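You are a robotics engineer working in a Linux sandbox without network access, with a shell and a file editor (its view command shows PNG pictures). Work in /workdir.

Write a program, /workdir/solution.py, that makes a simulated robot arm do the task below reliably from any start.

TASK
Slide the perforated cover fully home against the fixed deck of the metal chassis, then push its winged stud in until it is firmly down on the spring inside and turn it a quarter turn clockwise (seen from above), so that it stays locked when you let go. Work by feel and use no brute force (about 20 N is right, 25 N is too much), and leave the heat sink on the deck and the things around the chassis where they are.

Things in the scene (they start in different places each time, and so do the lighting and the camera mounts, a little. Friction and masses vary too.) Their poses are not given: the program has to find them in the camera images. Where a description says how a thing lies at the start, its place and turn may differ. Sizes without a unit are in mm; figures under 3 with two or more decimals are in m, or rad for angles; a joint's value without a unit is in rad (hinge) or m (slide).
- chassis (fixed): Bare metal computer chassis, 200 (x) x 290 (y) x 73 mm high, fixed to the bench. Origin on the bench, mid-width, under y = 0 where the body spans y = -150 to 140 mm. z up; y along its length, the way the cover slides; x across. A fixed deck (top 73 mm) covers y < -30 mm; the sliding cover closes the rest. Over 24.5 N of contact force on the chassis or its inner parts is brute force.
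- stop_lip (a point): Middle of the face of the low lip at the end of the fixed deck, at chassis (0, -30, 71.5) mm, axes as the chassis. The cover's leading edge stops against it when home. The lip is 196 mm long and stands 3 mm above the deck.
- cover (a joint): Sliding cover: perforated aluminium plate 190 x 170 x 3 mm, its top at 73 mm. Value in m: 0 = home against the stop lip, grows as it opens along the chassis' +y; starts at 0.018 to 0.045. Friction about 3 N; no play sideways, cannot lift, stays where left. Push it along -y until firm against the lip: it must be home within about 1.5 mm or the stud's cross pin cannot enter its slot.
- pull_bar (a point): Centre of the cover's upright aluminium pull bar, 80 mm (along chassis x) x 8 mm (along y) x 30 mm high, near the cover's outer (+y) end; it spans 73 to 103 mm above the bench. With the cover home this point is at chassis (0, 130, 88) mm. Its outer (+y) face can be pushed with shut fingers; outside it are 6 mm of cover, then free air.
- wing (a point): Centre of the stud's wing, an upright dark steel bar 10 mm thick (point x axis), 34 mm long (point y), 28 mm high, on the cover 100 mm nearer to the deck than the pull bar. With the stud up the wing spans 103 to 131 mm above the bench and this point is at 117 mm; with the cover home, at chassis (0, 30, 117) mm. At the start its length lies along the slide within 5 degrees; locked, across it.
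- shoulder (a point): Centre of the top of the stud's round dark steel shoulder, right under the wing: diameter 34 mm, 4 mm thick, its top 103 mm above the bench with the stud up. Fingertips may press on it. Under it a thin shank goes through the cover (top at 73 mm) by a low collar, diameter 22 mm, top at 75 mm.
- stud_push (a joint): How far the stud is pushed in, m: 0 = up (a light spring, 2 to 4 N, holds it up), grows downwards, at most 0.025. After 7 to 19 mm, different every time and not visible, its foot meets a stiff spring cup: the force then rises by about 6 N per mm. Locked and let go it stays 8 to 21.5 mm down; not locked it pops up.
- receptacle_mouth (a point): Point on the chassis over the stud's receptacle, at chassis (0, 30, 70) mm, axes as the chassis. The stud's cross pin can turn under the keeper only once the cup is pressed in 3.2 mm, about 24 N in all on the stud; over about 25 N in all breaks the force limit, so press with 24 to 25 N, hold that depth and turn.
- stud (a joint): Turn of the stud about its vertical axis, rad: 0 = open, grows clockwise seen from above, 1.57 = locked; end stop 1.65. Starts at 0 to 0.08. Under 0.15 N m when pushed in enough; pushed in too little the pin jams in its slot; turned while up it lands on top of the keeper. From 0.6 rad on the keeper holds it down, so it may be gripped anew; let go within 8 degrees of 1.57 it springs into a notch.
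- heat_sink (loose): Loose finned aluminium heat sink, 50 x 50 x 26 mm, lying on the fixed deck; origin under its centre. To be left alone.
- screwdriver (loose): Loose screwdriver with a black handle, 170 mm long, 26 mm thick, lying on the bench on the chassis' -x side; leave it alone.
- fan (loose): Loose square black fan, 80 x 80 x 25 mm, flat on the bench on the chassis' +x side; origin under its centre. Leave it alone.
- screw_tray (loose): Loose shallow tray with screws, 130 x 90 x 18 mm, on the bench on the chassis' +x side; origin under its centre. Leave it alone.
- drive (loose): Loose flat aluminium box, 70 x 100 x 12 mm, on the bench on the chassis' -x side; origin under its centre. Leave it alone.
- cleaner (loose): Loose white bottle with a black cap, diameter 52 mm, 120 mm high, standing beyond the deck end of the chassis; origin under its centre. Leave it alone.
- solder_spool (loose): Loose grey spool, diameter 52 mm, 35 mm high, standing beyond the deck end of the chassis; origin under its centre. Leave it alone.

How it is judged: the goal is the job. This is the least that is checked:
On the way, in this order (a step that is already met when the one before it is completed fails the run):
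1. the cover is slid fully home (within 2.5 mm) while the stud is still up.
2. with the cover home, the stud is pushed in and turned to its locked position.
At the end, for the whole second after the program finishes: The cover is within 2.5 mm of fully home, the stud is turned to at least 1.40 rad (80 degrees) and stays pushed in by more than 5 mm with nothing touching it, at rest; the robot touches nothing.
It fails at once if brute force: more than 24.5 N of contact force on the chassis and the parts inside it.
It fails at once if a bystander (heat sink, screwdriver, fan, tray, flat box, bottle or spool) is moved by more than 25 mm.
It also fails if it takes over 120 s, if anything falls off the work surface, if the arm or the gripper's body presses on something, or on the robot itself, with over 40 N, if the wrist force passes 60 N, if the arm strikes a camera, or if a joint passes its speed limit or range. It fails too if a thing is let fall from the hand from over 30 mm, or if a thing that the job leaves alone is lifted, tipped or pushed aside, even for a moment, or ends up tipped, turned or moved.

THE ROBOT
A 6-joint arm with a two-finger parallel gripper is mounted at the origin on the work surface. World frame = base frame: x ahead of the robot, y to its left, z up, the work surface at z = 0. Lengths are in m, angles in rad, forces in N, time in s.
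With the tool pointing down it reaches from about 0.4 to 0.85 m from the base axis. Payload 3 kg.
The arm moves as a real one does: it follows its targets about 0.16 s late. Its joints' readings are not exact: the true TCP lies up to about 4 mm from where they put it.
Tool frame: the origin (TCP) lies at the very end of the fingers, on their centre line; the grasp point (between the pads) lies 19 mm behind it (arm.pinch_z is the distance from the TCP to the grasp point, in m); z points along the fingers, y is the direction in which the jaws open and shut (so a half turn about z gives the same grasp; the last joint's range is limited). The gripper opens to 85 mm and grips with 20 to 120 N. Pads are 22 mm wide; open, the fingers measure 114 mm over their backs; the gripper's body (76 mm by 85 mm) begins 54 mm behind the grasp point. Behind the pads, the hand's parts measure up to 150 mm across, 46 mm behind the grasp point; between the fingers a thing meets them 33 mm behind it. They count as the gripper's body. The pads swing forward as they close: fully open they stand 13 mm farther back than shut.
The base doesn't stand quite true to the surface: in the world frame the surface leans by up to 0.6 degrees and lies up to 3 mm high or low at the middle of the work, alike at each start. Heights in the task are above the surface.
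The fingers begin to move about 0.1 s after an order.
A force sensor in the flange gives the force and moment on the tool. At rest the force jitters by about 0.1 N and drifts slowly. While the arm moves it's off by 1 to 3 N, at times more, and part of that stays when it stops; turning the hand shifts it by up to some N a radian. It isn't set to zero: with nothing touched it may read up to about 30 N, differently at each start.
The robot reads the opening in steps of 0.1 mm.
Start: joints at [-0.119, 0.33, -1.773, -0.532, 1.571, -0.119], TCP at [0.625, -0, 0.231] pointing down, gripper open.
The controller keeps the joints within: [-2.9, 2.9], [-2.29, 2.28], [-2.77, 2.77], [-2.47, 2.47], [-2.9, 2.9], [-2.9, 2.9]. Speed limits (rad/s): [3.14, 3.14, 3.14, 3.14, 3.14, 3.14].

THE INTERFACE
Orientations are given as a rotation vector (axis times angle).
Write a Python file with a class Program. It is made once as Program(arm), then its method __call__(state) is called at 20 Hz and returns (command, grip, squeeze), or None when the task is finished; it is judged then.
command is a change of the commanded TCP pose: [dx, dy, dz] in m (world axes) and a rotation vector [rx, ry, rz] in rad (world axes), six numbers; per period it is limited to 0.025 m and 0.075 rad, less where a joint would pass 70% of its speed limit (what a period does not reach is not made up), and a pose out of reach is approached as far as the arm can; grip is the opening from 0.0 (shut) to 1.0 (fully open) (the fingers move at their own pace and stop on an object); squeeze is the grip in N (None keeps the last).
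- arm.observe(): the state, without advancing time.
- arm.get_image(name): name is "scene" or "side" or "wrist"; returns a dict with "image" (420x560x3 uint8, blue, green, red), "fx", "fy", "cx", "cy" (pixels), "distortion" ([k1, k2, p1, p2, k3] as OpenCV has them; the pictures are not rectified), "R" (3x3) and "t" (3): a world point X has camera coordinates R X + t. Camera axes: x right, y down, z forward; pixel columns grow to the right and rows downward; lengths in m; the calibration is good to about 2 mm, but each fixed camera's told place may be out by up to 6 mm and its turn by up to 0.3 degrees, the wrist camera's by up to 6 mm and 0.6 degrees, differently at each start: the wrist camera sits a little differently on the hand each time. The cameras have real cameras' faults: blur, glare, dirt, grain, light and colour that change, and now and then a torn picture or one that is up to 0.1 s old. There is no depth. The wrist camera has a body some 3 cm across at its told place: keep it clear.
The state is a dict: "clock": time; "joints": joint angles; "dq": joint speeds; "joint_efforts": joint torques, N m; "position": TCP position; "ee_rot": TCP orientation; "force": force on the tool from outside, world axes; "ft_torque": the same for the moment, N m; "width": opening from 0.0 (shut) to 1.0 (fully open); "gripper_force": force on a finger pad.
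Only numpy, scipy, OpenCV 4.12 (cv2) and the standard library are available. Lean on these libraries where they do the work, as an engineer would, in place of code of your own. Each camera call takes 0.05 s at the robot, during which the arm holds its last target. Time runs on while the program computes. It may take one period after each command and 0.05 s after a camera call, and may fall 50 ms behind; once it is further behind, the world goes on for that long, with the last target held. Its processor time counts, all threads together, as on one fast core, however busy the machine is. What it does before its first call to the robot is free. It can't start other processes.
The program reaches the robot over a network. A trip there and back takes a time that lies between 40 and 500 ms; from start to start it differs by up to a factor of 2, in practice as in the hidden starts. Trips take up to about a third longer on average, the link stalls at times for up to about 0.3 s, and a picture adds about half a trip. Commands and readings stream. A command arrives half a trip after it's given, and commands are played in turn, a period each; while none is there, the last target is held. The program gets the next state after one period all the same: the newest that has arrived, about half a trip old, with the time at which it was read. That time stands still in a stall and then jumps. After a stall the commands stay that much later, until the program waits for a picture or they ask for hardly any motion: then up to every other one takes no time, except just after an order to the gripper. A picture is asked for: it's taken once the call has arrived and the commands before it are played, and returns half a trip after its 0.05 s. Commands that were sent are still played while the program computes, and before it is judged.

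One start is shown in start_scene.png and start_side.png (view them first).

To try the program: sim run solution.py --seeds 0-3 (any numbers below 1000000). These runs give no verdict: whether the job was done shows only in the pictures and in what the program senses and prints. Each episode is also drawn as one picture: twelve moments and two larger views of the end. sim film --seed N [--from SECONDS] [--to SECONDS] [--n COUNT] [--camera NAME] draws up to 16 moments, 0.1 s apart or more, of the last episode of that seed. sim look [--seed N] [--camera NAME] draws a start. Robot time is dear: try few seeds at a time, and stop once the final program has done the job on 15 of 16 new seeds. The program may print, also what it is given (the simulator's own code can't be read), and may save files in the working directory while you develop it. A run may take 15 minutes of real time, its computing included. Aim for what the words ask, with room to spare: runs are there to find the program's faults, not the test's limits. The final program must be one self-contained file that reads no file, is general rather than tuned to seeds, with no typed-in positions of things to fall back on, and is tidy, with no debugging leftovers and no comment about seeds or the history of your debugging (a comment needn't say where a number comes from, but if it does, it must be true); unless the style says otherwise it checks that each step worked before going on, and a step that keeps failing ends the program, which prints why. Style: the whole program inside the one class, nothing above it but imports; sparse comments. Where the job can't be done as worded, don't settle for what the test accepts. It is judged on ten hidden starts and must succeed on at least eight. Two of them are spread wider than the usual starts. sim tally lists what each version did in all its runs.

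View /workdir/start_scene.png

View /workdir/start_side.png

```bash
cd /workdir; ls -la; sim --help; sim run --help; sim look --help; sim film --help; nproc; python3 -V
```

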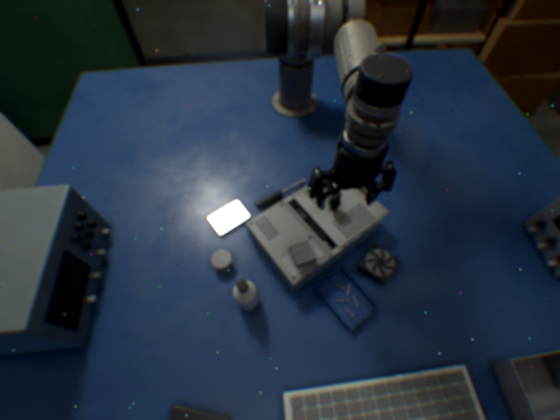

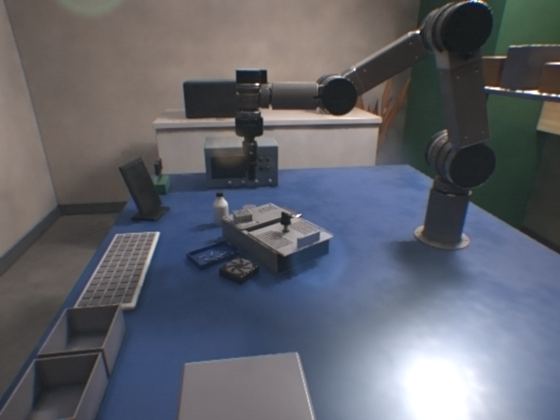

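```text
total 524
drwxr-xr-x  3 agent agent   4096 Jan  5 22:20 .
drwxr-xr-x 23 root  root    4096 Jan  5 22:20 ..
drwxr-xr-x  2 agent agent   4096 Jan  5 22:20 pics
-rw-r--r--  1 agent agent 260037 Jan  1  1970 start_scene.png
-rw-r--r--  1 agent agent 261097 Jan  1  1970 start_side.png
usage: sim [-h] {run,look,film,tally} ...

positional arguments:
  {run,look,film,tally}

options:
  -h, --help            show this help message and exit
usage: sim run [-h] [--seeds SEEDS] [--film] program

positional arguments:
  program

options:
  -h, --help     show this help message and exit
  --seeds SEEDS
  --film
usage: sim look [-h] [--seed SEED] [--camera CAMERA]

options:
  -h, --help       show this help message and exit
  --seed SEED
  --camera CAMERA
usage: sim film [-h] [--seed SEED] [--from START] [--to STOP] [--n N]
                [--camera CAMERA]

options:
  -h, --help       show this help message and exit
  --seed SEED
  --from START
  --to STOP
  --n N
  --camera CAMERA
4
Python 3.13.15
```

```bash
cd /workdir; for s in 0 1 2 3; do sim look --seed $s --camera wrist; done; sim look --seed 1; ls pics; sim tally
```

```text
picture: /workdir/pics/look_1.png
picture: /workdir/pics/look_2.png
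picture: /workdir/pics/look_3.png
picture: /workdir/pics/look_4.png
picture: /workdir/pics/look_5.png
look_1.png
look_2.png
look_3.png
look_4.png
look_5.png
no runs yet
```

```bash
cd /workdir; python3 -c "
import cv2,numpy as np
a=[cv2.imread(f'pics/look_{i}.png') for i in range(1,6)]
print([x.shape for x in a])
cv2.imwrite('m.png',np.vstack([np.hstack(a[:2]),np.hstack(a[2:4])]))"
```

View /workdir/m.png

View /workdir/pics/look_5.png

```text
[(420, 560, 3), (420, 560, 3), (420, 560, 3), (420, 560, 3), (420, 560, 3)]
```

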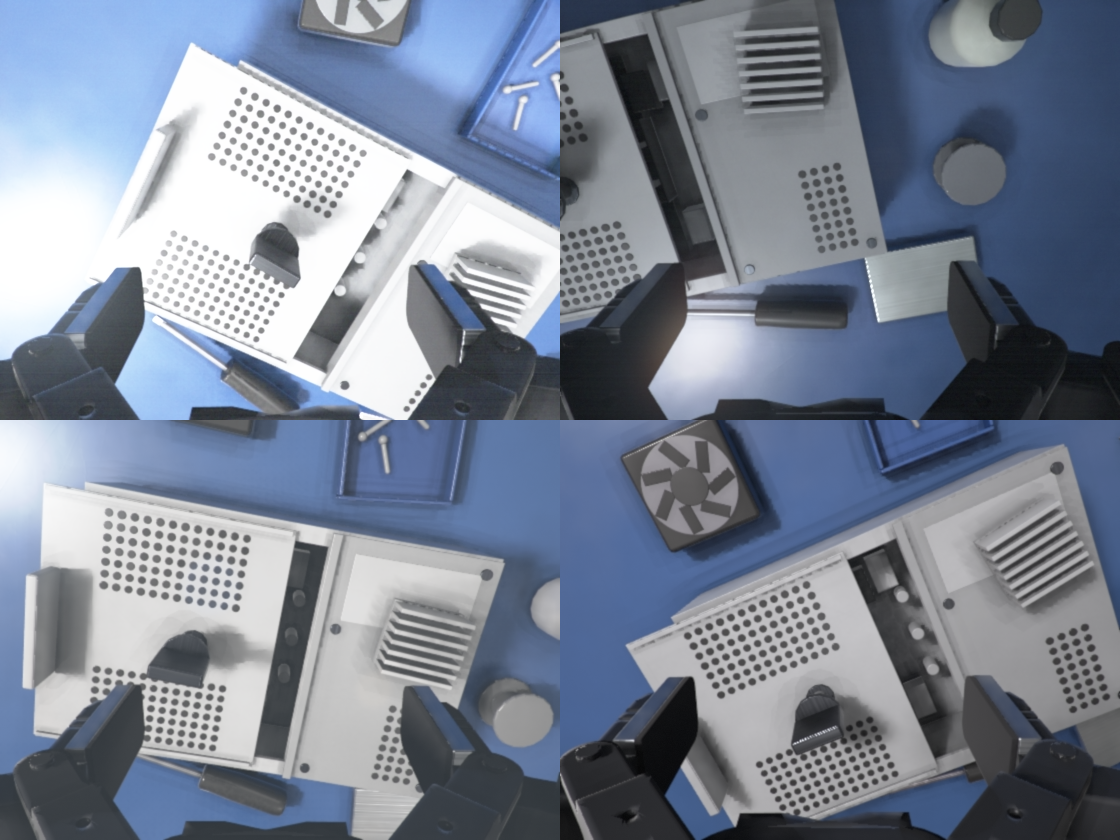

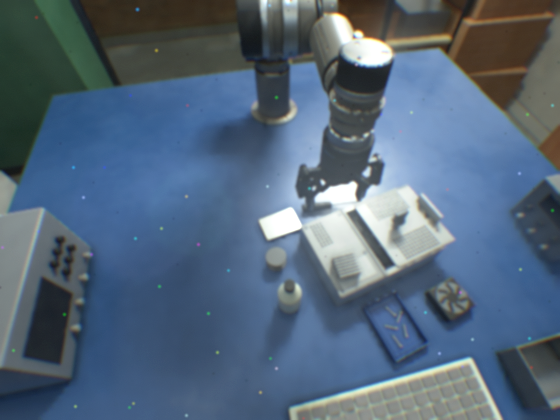

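```bash
cd /workdir; mkdir -p dev data; cat > dev/survey.py <<'E'
import numpy as np, pickle, time, cv2
from scipy.spatial.transform import Rotation as Rot
class Program:
    def __init__(s, arm):
        s.arm=arm; s.s=arm.observe(); s.p=np.array(s.s['position']); s.R=Rot.from_rotvec(s.s['ee_rot']); s.g=s.run(); s.grip=1.
        print(s.s)
    def __call__(s, st):
        s.s=st
        c=next(s.g,None)
        s.log.append(st)
        return None if c is None else (c,s.grip,None)
    log=[]
    def move(s,p,R):
        dp=p-s.p; dr=(R*s.R.inv()).as_rotvec()
        n=int(max(np.linalg.norm(dp)/.008,np.linalg.norm(dr)/.04,3))+1
        w=np.diff((1-np.cos(np.linspace(0,np.pi,n+1)))/2)
        for k in w: yield np.r_[dp,dr]*k
        s.p=p; s.R=R
        for _ in range(14): yield np.zeros(6)
    def run(s):
        out=[]; R0=s.R
        for p,yaw in [((.625,0,.231),0),((.6,0,.34),0),((.6,0.03,.25),.8),((.6,0.03,.25),1.57),((.6,0.03,.2),-1.2)]:
            yield from s.move(np.array(p),Rot.from_rotvec([0,0,yaw])*R0)
            t=s.s['clock']
            im=s.arm.get_image('wrist'); st=s.arm.observe()
            print(t,st['clock'],st['position'],st['force'],st['ft_torque'],st['joints'])
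            out.append((im,st))
        pickle.dump((out,s.log),open('data/survey_%d.pkl'%(time.time()*1000),'wb'))
E
time sim run dev/survey.py --seeds 0-1; ls data
```

```text
seed 0: ran (14.14 s)
  peaks (forces smoothed over 0.04 s; joint_speed as a share of its limit): {'wrist_N': 0.92, 'joint_speed': 0.39}
  printed:
    {'clock': 0.0, 'joints': array([-0.11890885,  0.3303708 , -1.77323767, -0.53166186,  1.57080051,
           -0.11906126]), 'dq': array([ 4.12711494e-04, -3.71394096e-04, -1.17799294e-03, -1.29518273e-03,
           -9.85194762e-04, -6.42360200e-05]), 'joint_efforts': array([-2.35330506e-01, -4.89620827e+01,  2.30931742e+01, -5.64776197e+00,
           -3.85213796e-03,  1.39347064e-03]), 'position': array([6.24775138e-01, 7.51317941e-05, 2.30757082e-01]), 'ee_rot': array([-3.14145144e+00, -2.39394381e-04,  1.79323374e-03]), 'force': array([  4.43061646,   8.16058803, -13.64633515]), 'ft_torque': array([ 0.1517217 , -0.1149524 , -0.01809575]), 'gripper_force': 0.0, 'width': 1.0006440281030444}
    0.7167 1.3 [6.25230063e-01 2.28039680e-05 2.31348521e-01] [  4.16670425   7.97173179 -13.13451307] [ 0.15550935 -0.12299436 -0.03286752] [-0.11890655  0.33037504 -1.77207235 -0.53169506  1.57080307 -0.11898503]
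    2.7083 3.2833 [ 6.00222941e-01 -6.72854829e-05  3.40521287e-01] [  4.55258396   8.33058224 -14.13435648] [ 0.16153402 -0.12539359 -0.02026205] [-0.12402865  0.15451787 -1.62642183 -0.2100946   1.57078467 -0.1239982 ]
    5.0083 5.6 [0.60022865 0.02990479 0.25062746] [ -0.76933054   6.79376856 -13.7623527 ] [ 0.12213    -0.04361443 -0.02560165] [-0.07399514  0.24316464 -1.82150641 -0.49388056  1.57082475 -0.87400168]
    7.3167 7.875 [0.60022619 0.02995366 0.25054579] [ -2.70485209   3.28290755 -14.13593875] [ 0.07335654 -0.02993641 -0.01891879] [-0.07391212  0.24327602 -1.82165236 -0.49413518  1.57082051 -1.64397863]
    12.0583 12.6833 [0.6002114  0.02994709 0.2005151 ] [  9.7968854    3.28613104 -13.96483929] [ 0.10011451 -0.20260299  0.02051935] [-0.07392493  0.3216209  -1.9027857  -0.65357707  1.57082049  1.12603466]
seed 1: ran (14.36 s)
  peaks (forces smoothed over 0.04 s; joint_speed as a share of its limit): {'wrist_N': 0.88, 'joint_speed': 0.39}
  printed:
    {'clock': 0.0, 'joints': array([-0.11888031,  0.33039696, -1.77327748, -0.53169027,  1.57080857,
           -0.11898576]), 'dq': array([-0.00031537,  0.00014185, -0.00102271, -0.00090081,  0.00104082,
            0.00085443]), 'joint_efforts': array([-2.34576215e-01, -4.89666439e+01,  2.30948958e+01, -5.64724541e+00,
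           -8.43749780e-06,  3.24127796e-03]), 'position': array([6.24765297e-01, 9.59842576e-05, 2.30727416e-01]), 'ee_rot': array([-3.14143901e+00, -1.65626037e-04,  1.85030869e-03]), 'force': array([ 1.11715338, -8.03287735, -3.52572232]), 'ft_torque': array([-0.01075213,  0.05922171, -0.11764396]), 'gripper_force': 0.0, 'width': 1.0006440281030444}
    0.725 1.275 [6.25286751e-01 3.72800071e-05 2.31403042e-01] [ 1.2209724  -7.78654528 -3.2075426 ] [-0.0112253   0.05133259 -0.11462071] [-0.11888351  0.33041211 -1.77190316 -0.53166214  1.570833   -0.11902475]
    2.7417 3.425 [ 6.00220622e-01 -6.54239360e-05  3.40536755e-01] [ 1.016253   -7.24429941 -3.74549443] [-0.012139    0.05063606 -0.10210585] [-0.1240358   0.15451965 -1.6263397  -0.20997469  1.57081032 -0.12402851]
    5.0917 5.7583 [0.60024433 0.02990366 0.25063512] [ 2.65524691 -4.95325083 -3.10713755] [-0.05577403  0.03182758 -0.07809407] [-0.07399193  0.24319012 -1.82145914 -0.49387531  1.57081641 -0.87403448]
    7.4417 8.0167 [0.6002514  0.02990306 0.2505786 ] [ 1.83494841 -2.01252463 -2.96205006] [-0.06968225 -0.0053671  -0.03495609] [-0.07400666  0.24328064 -1.82154726 -0.49405782  1.57085484 -1.64402345]
    12.2667 12.85 [0.6002198  0.02991059 0.2005286 ] [-3.42979147 -7.93385955 -2.84395443] [-0.00182151  0.02262799 -0.07526461] [-0.07397259  0.32161821 -1.9027045  -0.65345967  1.57078805  1.12600839]
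seed 0 drawn, picture: /workdir/pics/film_2_0.png
seed 1 drawn, picture: /workdir/pics/film_2_1.png
2 run
survey_1799188364644.pkl
survey_1799188364828.pkl

real	0m12.131s
user	0m0.021s
sys	0m0.004s
```

```bash
cd /workdir; cat > dev/v.py <<'E'
import pickle,glob,cv2,numpy as np
from scipy.spatial.transform import Rotation as Rot
np.set_printoptions(precision=4,suppress=True)
rows=[]
for f in sorted(glob.glob('data/survey*')):
    out,log=pickle.load(open(f,'rb'))
    for im,st in out:
        Rt=Rot.from_rotvec(st['ee_rot']).as_matrix(); R=np.array(im['R']); c=-R.T@im['t']
        print(Rt.T@(c-st['position']),Rot.from_matrix(Rt.T@R.T).as_rotvec(),(Rt.T@R.T)[:,2], Rt.T@st['force'],Rt.T@st['ft_torque'])
    print({k:v for k,v in im.items() if k not in('image','R','t')})
    print(np.diff([s['clock'] for s in log])[:60])
    rows.append(np.vstack([o[0]['image'] for o in out[1:]]))
a=np.hstack(rows); cv2.imwrite('m.png',np.hstack([a[:840],a[840:]]))
E
python3 dev/v.py
```

View /workdir/m.png

```text
[ 0.0686  0.0034 -0.1411] [-0.2171 -0.2186  1.5605] [-0.274  -0.001   0.9617] [ 4.1667 -7.9714 13.1347] [0.1555 0.123  0.0329]
[ 0.0689  0.0034 -0.1418] [-0.2163 -0.2176  1.5607] [-0.2728 -0.001   0.9621] [ 4.553  -8.3308 14.1341] [0.1615 0.1254 0.0203]
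[ 0.0688  0.0036 -0.1421] [-0.2163 -0.2172  1.5609] [-0.2726 -0.0007  0.9621] [ 4.3372 -5.2849 13.7625] [0.0538 0.118  0.0256]
[ 0.0689  0.0034 -0.1418] [-0.2162 -0.2176  1.5607] [-0.2728 -0.0009  0.9621] [ 3.2806 -2.7073 14.136 ] [-0.0299  0.0734  0.0189]
[ 0.0689  0.0034 -0.1418] [-0.2163 -0.2175  1.5606] [-0.2728 -0.0009  0.9621] [  0.4881 -10.3221  13.9646] [ 0.2251 -0.0199 -0.0205]
{'fx': 430.5, 'fy': 430.5, 'cx': 279.58750000000003, 'cy': 182.8125, 'distortion': array([ 0.16, -0.22,  0.  ,  0.  ,  0.  ])}
[0.     0.     0.     0.     0.05   0.0833 0.05   0.0417 0.0417 0.05
 0.05   0.0416 0.0417 0.05   0.05   0.05   0.0667 0.05   0.6333 0.1
 0.05   0.05   0.05   0.05   0.025  0.05   0.0417 0.0416 0.05   0.0834
 0.0333 0.0333 0.05   0.1    0.025  0.025  0.05   0.05   0.05   0.075
 0.05   0.075  0.05   0.05   0.0417 0.0083 0.6667 0.05   0.0083 0.05
 0.075  0.05   0.0584 0.05   0.0416 0.05   0.0417 0.0083 0.05   0.1167]
[ 0.0686  0.0034 -0.141 ] [-0.2172 -0.2187  1.5605] [-0.2741 -0.001   0.9617] [1.2194 7.7868 3.2076] [-0.0112 -0.0513  0.1146]
[ 0.0689  0.0034 -0.1418] [-0.2163 -0.2176  1.5607] [-0.2728 -0.0009  0.9621] [1.0166 7.2444 3.7452] [-0.0121 -0.0506  0.1021]
[ 0.0688  0.0036 -0.1421] [-0.2163 -0.2172  1.5609] [-0.2726 -0.0007  0.9621] [-1.7036  5.3556  3.1071] [-0.016  -0.0622  0.0781]
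[ 0.0689  0.0034 -0.1418] [-0.2163 -0.2176  1.5606] [-0.2728 -0.0009  0.9621] [-2.0113  1.8364  2.962 ] [-0.0054 -0.0697  0.035 ]
[ 0.0689  0.0034 -0.1418] [-0.2163 -0.2176  1.5606] [-0.2728 -0.0009  0.9621] [6.1518 6.0715 2.8442] [-0.0217 -0.0065  0.0753]
{'fx': 430.5, 'fy': 430.5, 'cx': 279.58750000000003, 'cy': 182.8125, 'distortion': array([ 0.16, -0.22,  0.  ,  0.  ,  0.  ])}
[0.     0.     0.     0.     0.0417 0.05   0.075  0.05   0.05   0.05
 0.0583 0.05   0.0417 0.05   0.05   0.0333 0.05   0.075  0.6    0.1417
 0.025  0.05   0.05   0.0666 0.05   0.0084 0.0333 0.05   0.1167 0.05
 0.05   0.0416 0.0334 0.05   0.075  0.05   0.0333 0.05   0.05   0.0583
 0.05   0.025  0.05   0.05   0.0584 0.05   0.7416 0.05   0.05   0.05
 0.0334 0.     0.05   0.05   0.025  0.05   0.05   0.1333 0.05   0.05  ]
```

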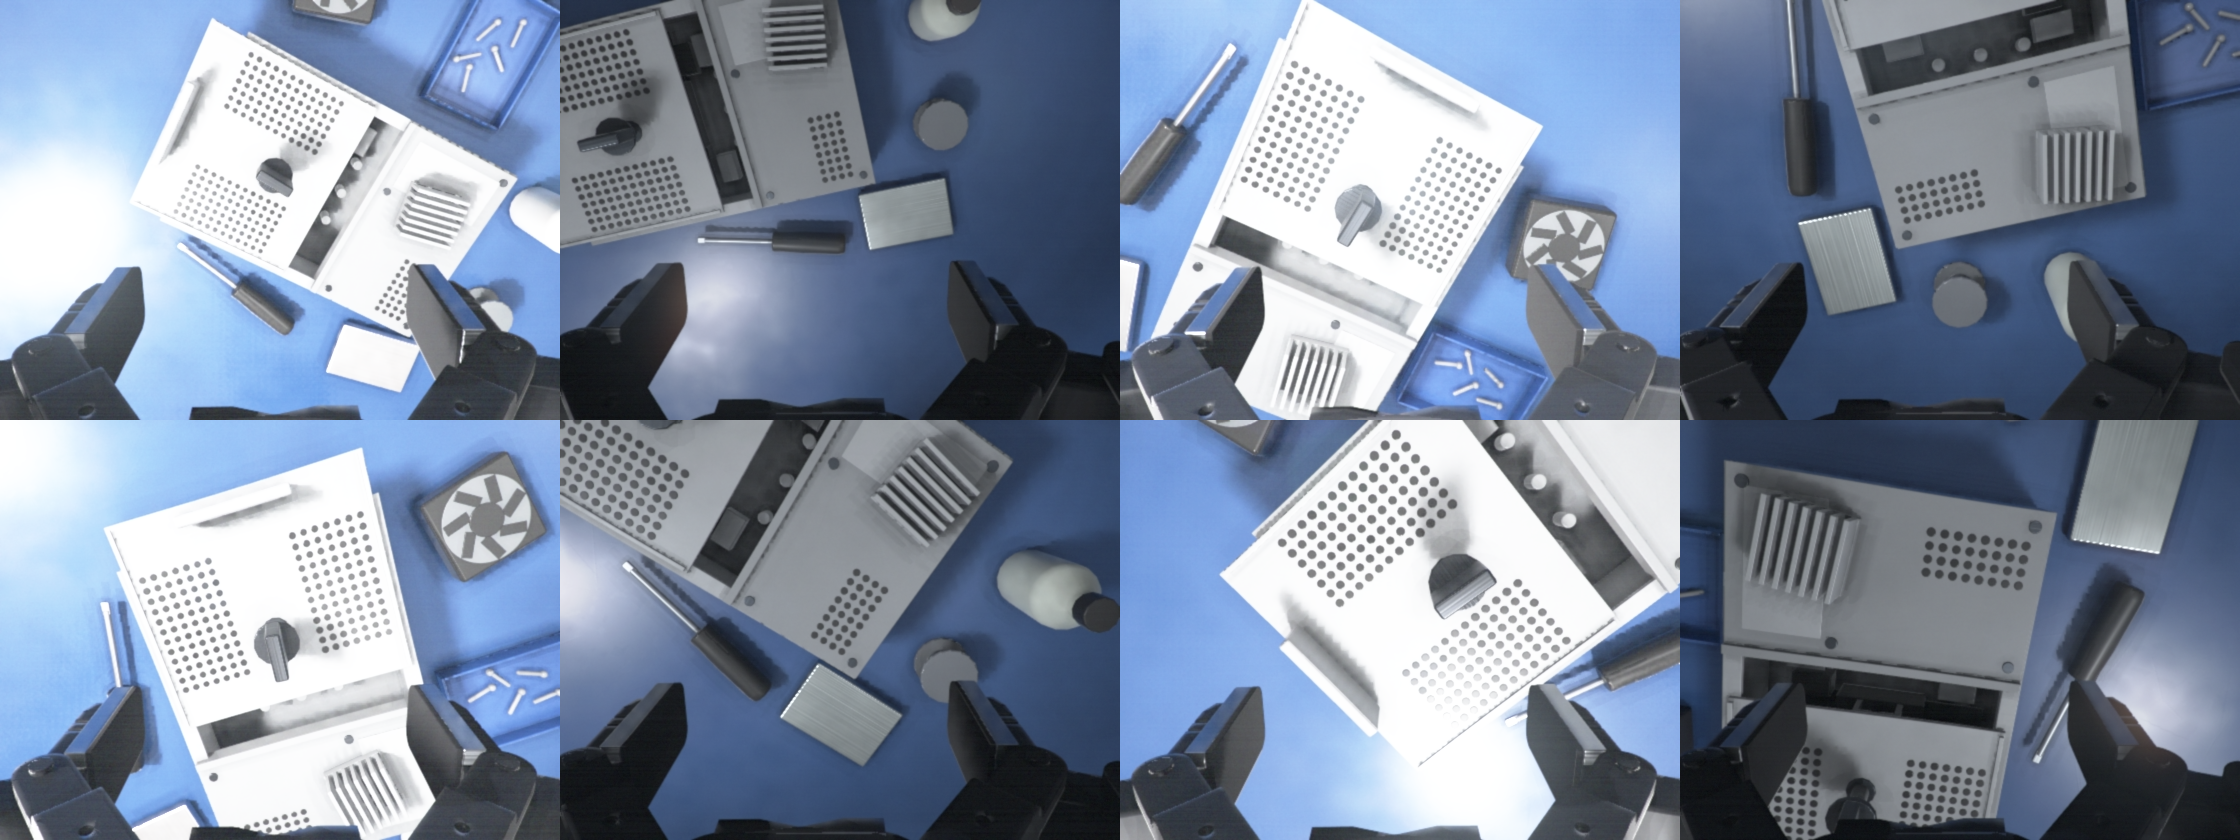

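```bash
cd /workdir; cat > dev/r.py <<'E'
import pickle,glob,cv2,numpy as np
from scipy.spatial.transform import Rotation as Rot
from scipy.spatial import cKDTree
from scipy import ndimage as ndi
np.set_printoptions(precision=4,suppress=True)
def K(im): return np.array([[im['fx'],0,im['cx']],[0,im['fy'],im['cy']],[0,0,1]])
def proj(im,X): return cv2.projectPoints(X.reshape(-1,3),cv2.Rodrigues(np.array(im['R']))[0],np.array(im['t']),K(im),im['distortion'])[0].reshape(X.shape[:-1]+(2,))
def holes(im):
    g=cv2.cvtColor(im['image'],cv2.COLOR_BGR2GRAY).astype(np.float32)
    a=cv2.GaussianBlur(g,(0,0),1.8); b=cv2.GaussianBlur(g,(0,0),4.)
    d=(b-a)/(b+10)
    y,x=np.nonzero((d==cv2.dilate(d,np.ones((7,7))))&(d>.03))
    return np.c_[x,y].astype(float)
def back(im,uv,z):
    r=np.c_[cv2.undistortPoints(uv[:,None],K(im),im['distortion'])[:,0],np.ones(len(uv))]@im['R']; c=-im['R'].T@im['t']
    return c+r*((z-c[2])/r[:,2:])
if __name__=='__main__':
  out,_=pickle.load(open(sorted(glob.glob('data/survey*'))[0],'rb'))
  T=[]
  for im,st in out:
    P=back(im,holes(im),.073)[:,:2]
    pr=cKDTree(P).query_pairs(.0105,output_type='ndarray'); d=P[pr[:,0]]-P[pr[:,1]]
    a=np.angle(np.exp(4j*np.arctan2(d[:,1],d[:,0])).sum())/4
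    print(len(P),np.median(np.hypot(*d.T)),a)
    if not T: c=back(im,np.array([[283.,233]]),.073)[0]
    u,v=np.meshgrid(np.arange(-360,360)/3000,np.arange(420,-360,-1)/3000)
    X=np.dstack([u,v,0*u])@Rot.from_rotvec([0,0,a]).as_matrix().T+c
    T.append(cv2.remap(im['image'],proj(im,X).astype(np.float32),None,cv2.INTER_CUBIC))
  cv2.imwrite('m.png',np.vstack([np.hstack([T[0],T[2]]),np.hstack(T[3:5])]))
E
python3 dev/r.py
```

View /workdir/m.png

```text
570 0.008514800853981605 -0.4872951959353334
603 0.008563031896650737 -0.4660509112115025
590 0.008525792520618265 -0.47641934137529807
584 0.00855930232381791 -0.4800047764614114
495 0.008472105606817526 -0.49157211357389047
```

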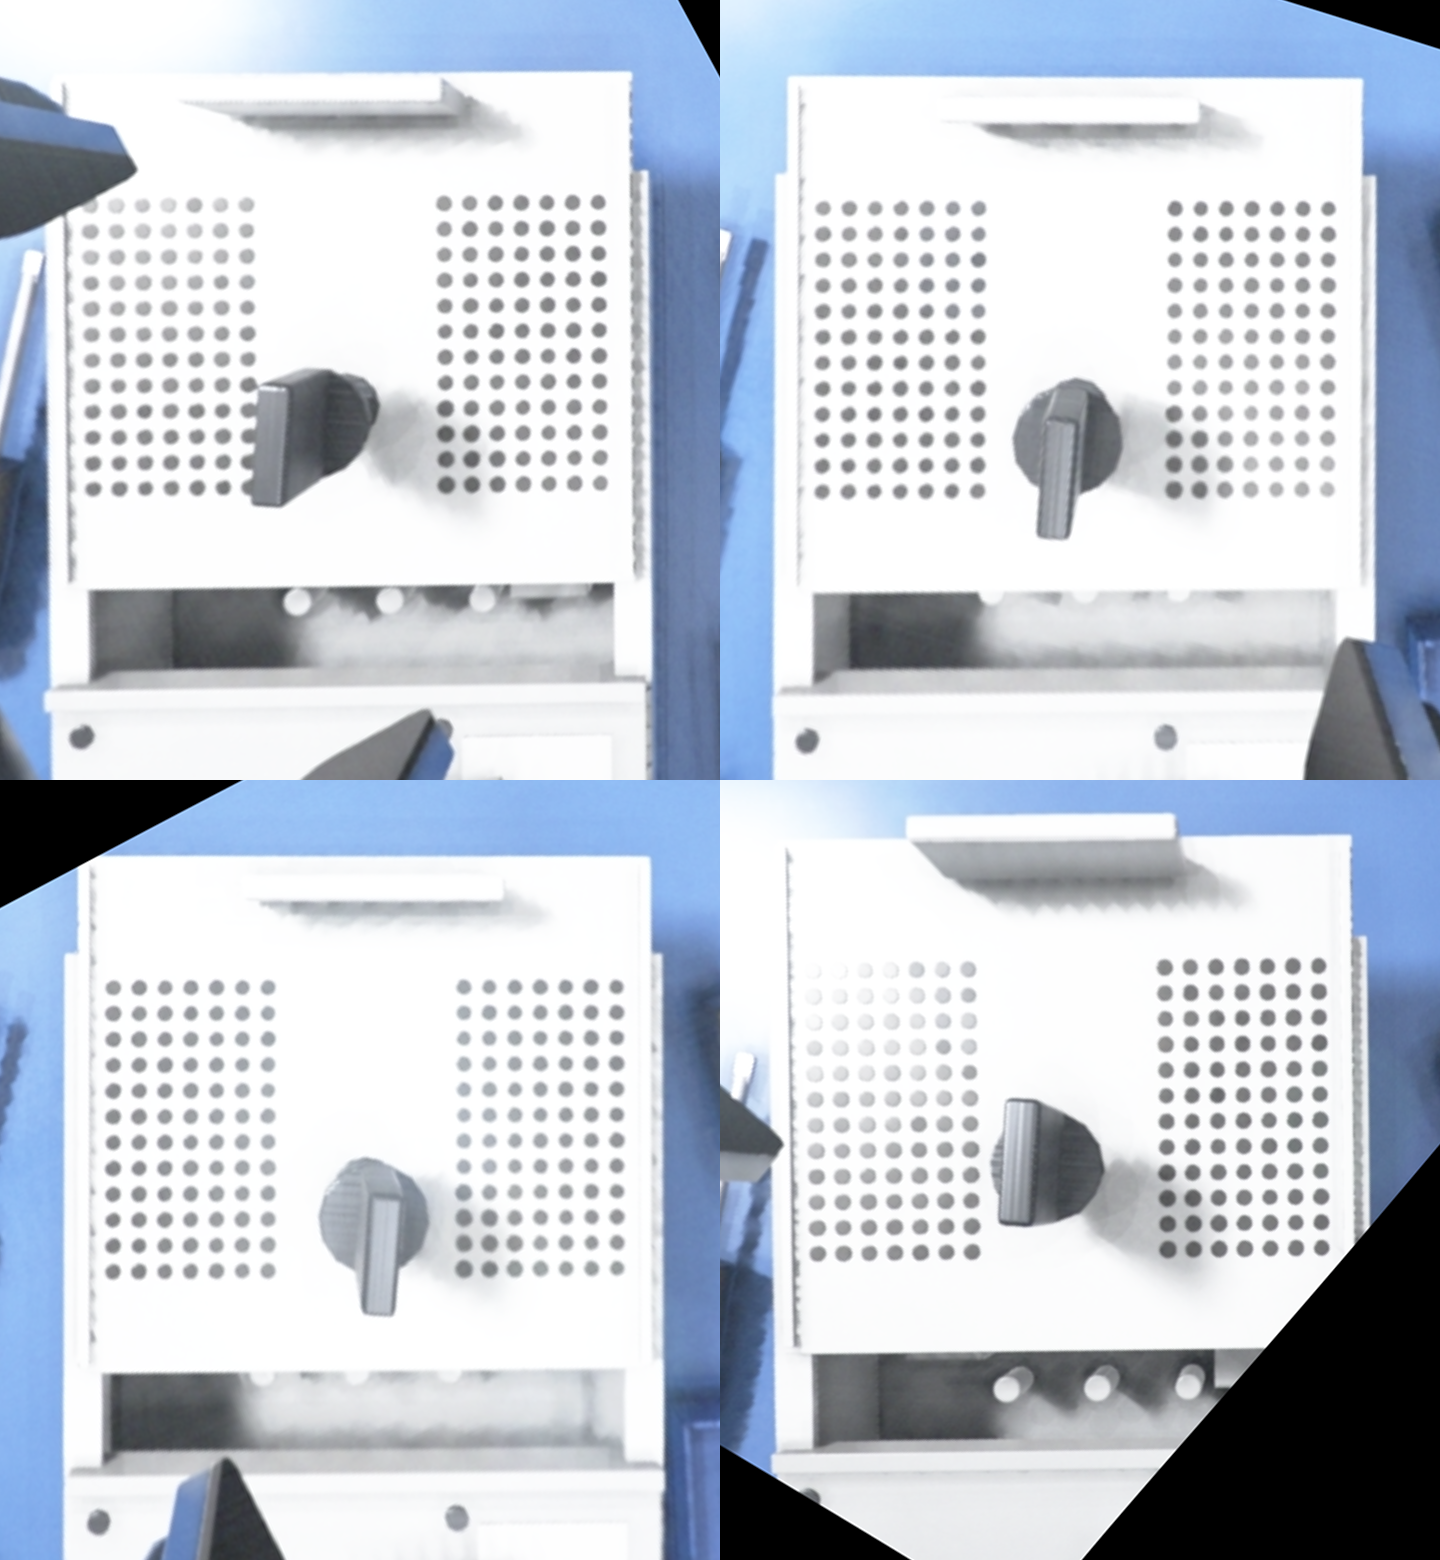

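```bash
cd /workdir; cat > dev/r2.py <<'E'
from r import *
M=np.array([(s*(32.5+8.5*i),3.25+8.5*j) for s in(-1,1) for i in range(7) for j in range(12)])/1000
def holes(im):
    h=(-im['R'].T@im['t'])[2]-.073; sg=.0016*im['fx']/h
    g=cv2.cvtColor(im['image'],cv2.COLOR_BGR2GRAY).astype(np.float32)
    a=cv2.GaussianBlur(g,(0,0),sg*.8); b=cv2.GaussianBlur(g,(0,0),sg*1.5)
    d=b-a
    y,x=np.nonzero(((d==cv2.dilate(d,np.ones((5,5))))&(d>.012*(b+20)))[1:-1,1:-1]); y+=1;x+=1
    xx=d[y,x+1]+d[y,x-1]-2*d[y,x]; yy=d[y+1,x]+d[y-1,x]-2*d[y,x]; xy=(d[y+1,x+1]+d[y-1,x-1]-d[y+1,x-1]-d[y-1,x+1])/4
    k=(xx*yy-xy**2)>.2*(xx+yy)**2
    return np.c_[x-(d[y,x+1]-d[y,x-1])/2/xx,y-(d[y+1,x]-d[y-1,x])/2/yy][k]
for f in sorted(glob.glob('data/survey*')):
  out,_=pickle.load(open(f,'rb'))
  im,st=out[1]
  P=back(im,holes(im),.073)[:,:2]
  pr=cKDTree(P).query_pairs(.0095,output_type='ndarray'); d=P[pr[:,0]]-P[pr[:,1]]
  a=np.angle(np.exp(4j*np.arctan2(d[:,1],d[:,0])).sum())/4
  R=Rot.from_rotvec([0,0,a]).as_matrix()[:2,:2]
  V=(P[:,None]-(M@R.T)[None]).reshape(-1,2); n=cKDTree(V).query_ball_point(V,.002,return_length=True)
  Q=M@R.T+V[n.argmax()]
  for r in (.003,.0015,.001):
    e,i=cKDTree(P).query(Q); k=e<r
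    H,_=cv2.findHomography(M[k],P[i[k]]); Q=cv2.perspectiveTransform(M[None],H)[0]
  print(len(P),n.max(),k.sum(),np.median(e))
  L=cv2.perspectiveTransform(P[None],np.linalg.inv(H))[0]*1000
  L=L[(L[:,1]<-110)&(L[:,1]>-190)&(L[:,0]<5)&(L[:,0]>-100)]
  print(L[np.lexsort((L[:,0],np.round(L[:,1]/4)))].round(1).tolist())
u,v=np.meshgrid(np.arange(-360,360)/3000,np.arange(300,-660,-1)/3000)
X=np.dstack([cv2.perspectiveTransform(np.dstack([u,v]),H),0*u+.073])
cv2.imwrite('m.png',cv2.remap(im['image'],proj(im,X).astype(np.float32),None,cv2.INTER_CUBIC)*1.6)
E
python3 dev/r2.py
```

View /workdir/m.png

```text
330 168 168 5.922606115389703e-05
[[-99.3, -183.9], [-88.7, -172.0], [-84.7, -160.2], [-76.2, -160.0], [-67.5, -160.4], [-56.9, -156.4], [-84.6, -151.7], [-76.1, -151.7], [-67.7, -151.7], [-59.1, -151.6], [-84.6, -143.2], [-76.1, -143.3], [-67.6, -143.2], [-59.1, -143.2], [-50.7, -143.2], [-42.2, -143.1], [-33.6, -143.2], [-84.6, -134.7], [-76.0, -134.6], [-67.6, -134.7], [-59.1, -134.6], [-50.6, -134.7], [-42.1, -134.7], [-33.6, -134.7], [-25.0, -134.7]]
311 145 145 8.504219284478238e-05
[[-84.9, -160.1], [-76.2, -160.2], [-67.7, -160.2], [-59.3, -160.2], [-50.8, -160.2], [-42.3, -160.3], [-33.9, -160.3], [-25.3, -160.3], [-84.9, -151.7], [-76.2, -151.7], [-67.8, -151.7], [-59.4, -151.7], [-50.8, -151.7], [-42.4, -151.8], [-33.8, -151.8], [-25.3, -151.8], [-84.9, -143.2], [-76.2, -143.2], [-67.7, -143.1], [-59.3, -143.2], [-50.8, -143.2], [-42.3, -143.3], [-33.8, -143.3], [-25.3, -143.3], [-84.8, -134.6], [-76.2, -134.6], [-67.8, -134.7], [-59.3, -134.7], [-50.9, -134.7], [-42.3, -134.7], [-33.8, -134.7], [-25.3, -134.8]]
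[ WARN:0@0.702] global loadsave.cpp:1063 imwrite_ Unsupported depth image for selected encoder is fallbacked to CV_8U.
```

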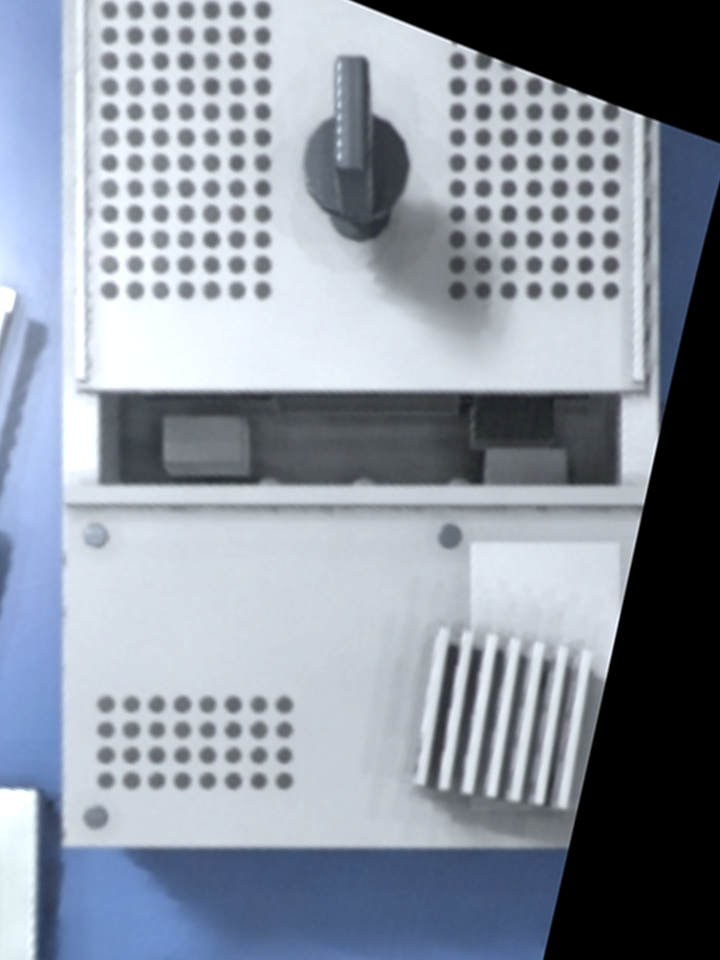

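```bash
cd /workdir; python3 -c "import matplotlib; print(matplotlib.__version__)"; cat > dev/pl.py <<'E'
import cv2,numpy as np
def plot(panels,fn='m.png',W=1500,H=230):
    out=[]
    for name,x,Y in panels:
        Y=np.array(Y,float).reshape(len(x),-1); x=np.array(x,float); I=np.full((H,W,3),255,np.uint8)
        lo,hi=Y.min(),Y.max()+1e-9
        fx=lambda v:(70+(v-x.min())/(np.ptp(x)+1e-9)*(W-90)); fy=lambda v:H-20-(v-lo)/(hi-lo)*(H-35)
        def ticks(a,b,n):
            s=(b-a)/n; e=10**np.floor(np.log10(s)); s=e*min([m for m in(1,2,5,10) if m*e>=s]); return np.arange(np.ceil(a/s)*s,b,s)
        for v in ticks(lo,hi,8): cv2.line(I,(70,int(fy(v))),(W,int(fy(v))),(225,)*3); cv2.putText(I,'%.5g'%round(v,6),(2,int(fy(v))+4),0,.4,(0,0,0))
        for v in ticks(x.min(),x.max(),25): cv2.line(I,(int(fx(v)),0),(int(fx(v)),H-20),(225,)*3); cv2.putText(I,'%.5g'%round(v,6),(int(fx(v))-10,H-5),0,.4,(0,0,0))
        for y,c in zip(Y.T,[(0,0,220),(0,150,0),(220,0,0),(0,0,0),(200,0,200),(0,160,200)]): cv2.polylines(I,[np.c_[fx(x),fy(y)].astype(np.int32)],False,c,1,cv2.LINE_AA)
        cv2.putText(I,name,(80,14),0,.5,(0,0,0)); out.append(I)
    cv2.imwrite(fn,np.vstack(out))
E
cat > dev/p0.py <<'E'
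from pl import *
import pickle,glob
_,L=pickle.load(open(sorted(glob.glob('data/survey*'))[0],'rb'))
g=lambda k:np.array([s[k] for s in L]); t=g('clock')
plot([('z',t,g('position')[:,2]*1000),('x',t,np.clip(g('position')[:,0]*1000,599,602)),('z',t,np.clip(g('position')[:,2]*1000,249,252)),('F',t,g('force')[:,:2]),('Fz',t,g('force')[:,2]),('Tz',t,g('ft_torque')[:,2])])
print(g('position')[:24,2],t[:24])
E
python3 dev/p0.py
```

View /workdir/m.png

```text
[0.23075708 0.23075708 0.23075708 0.23075708 0.23075708 0.23072001
 0.23069698 0.23069879 0.23073556 0.23073905 0.23070628 0.23072234
 0.2307424  0.23069466 0.23070898 0.23071666 0.23071021 0.23072281
 0.23077637 0.23150405 0.23150821 0.23150339 0.2315082  0.23152974] [0.     0.     0.     0.     0.     0.05   0.1333 0.1833 0.225  0.2667
 0.3167 0.3667 0.4083 0.45   0.5    0.55   0.6    0.6667 0.7167 1.35
 1.45   1.5    1.55   1.6   ]
Traceback (most recent call last):
  File "<string>", line 1, in <module>
    import matplotlib; print(matplotlib.__version__)
    ^^^^^^^^^^^^^^^^^
ModuleNotFoundError: No module named 'matplotlib'
```

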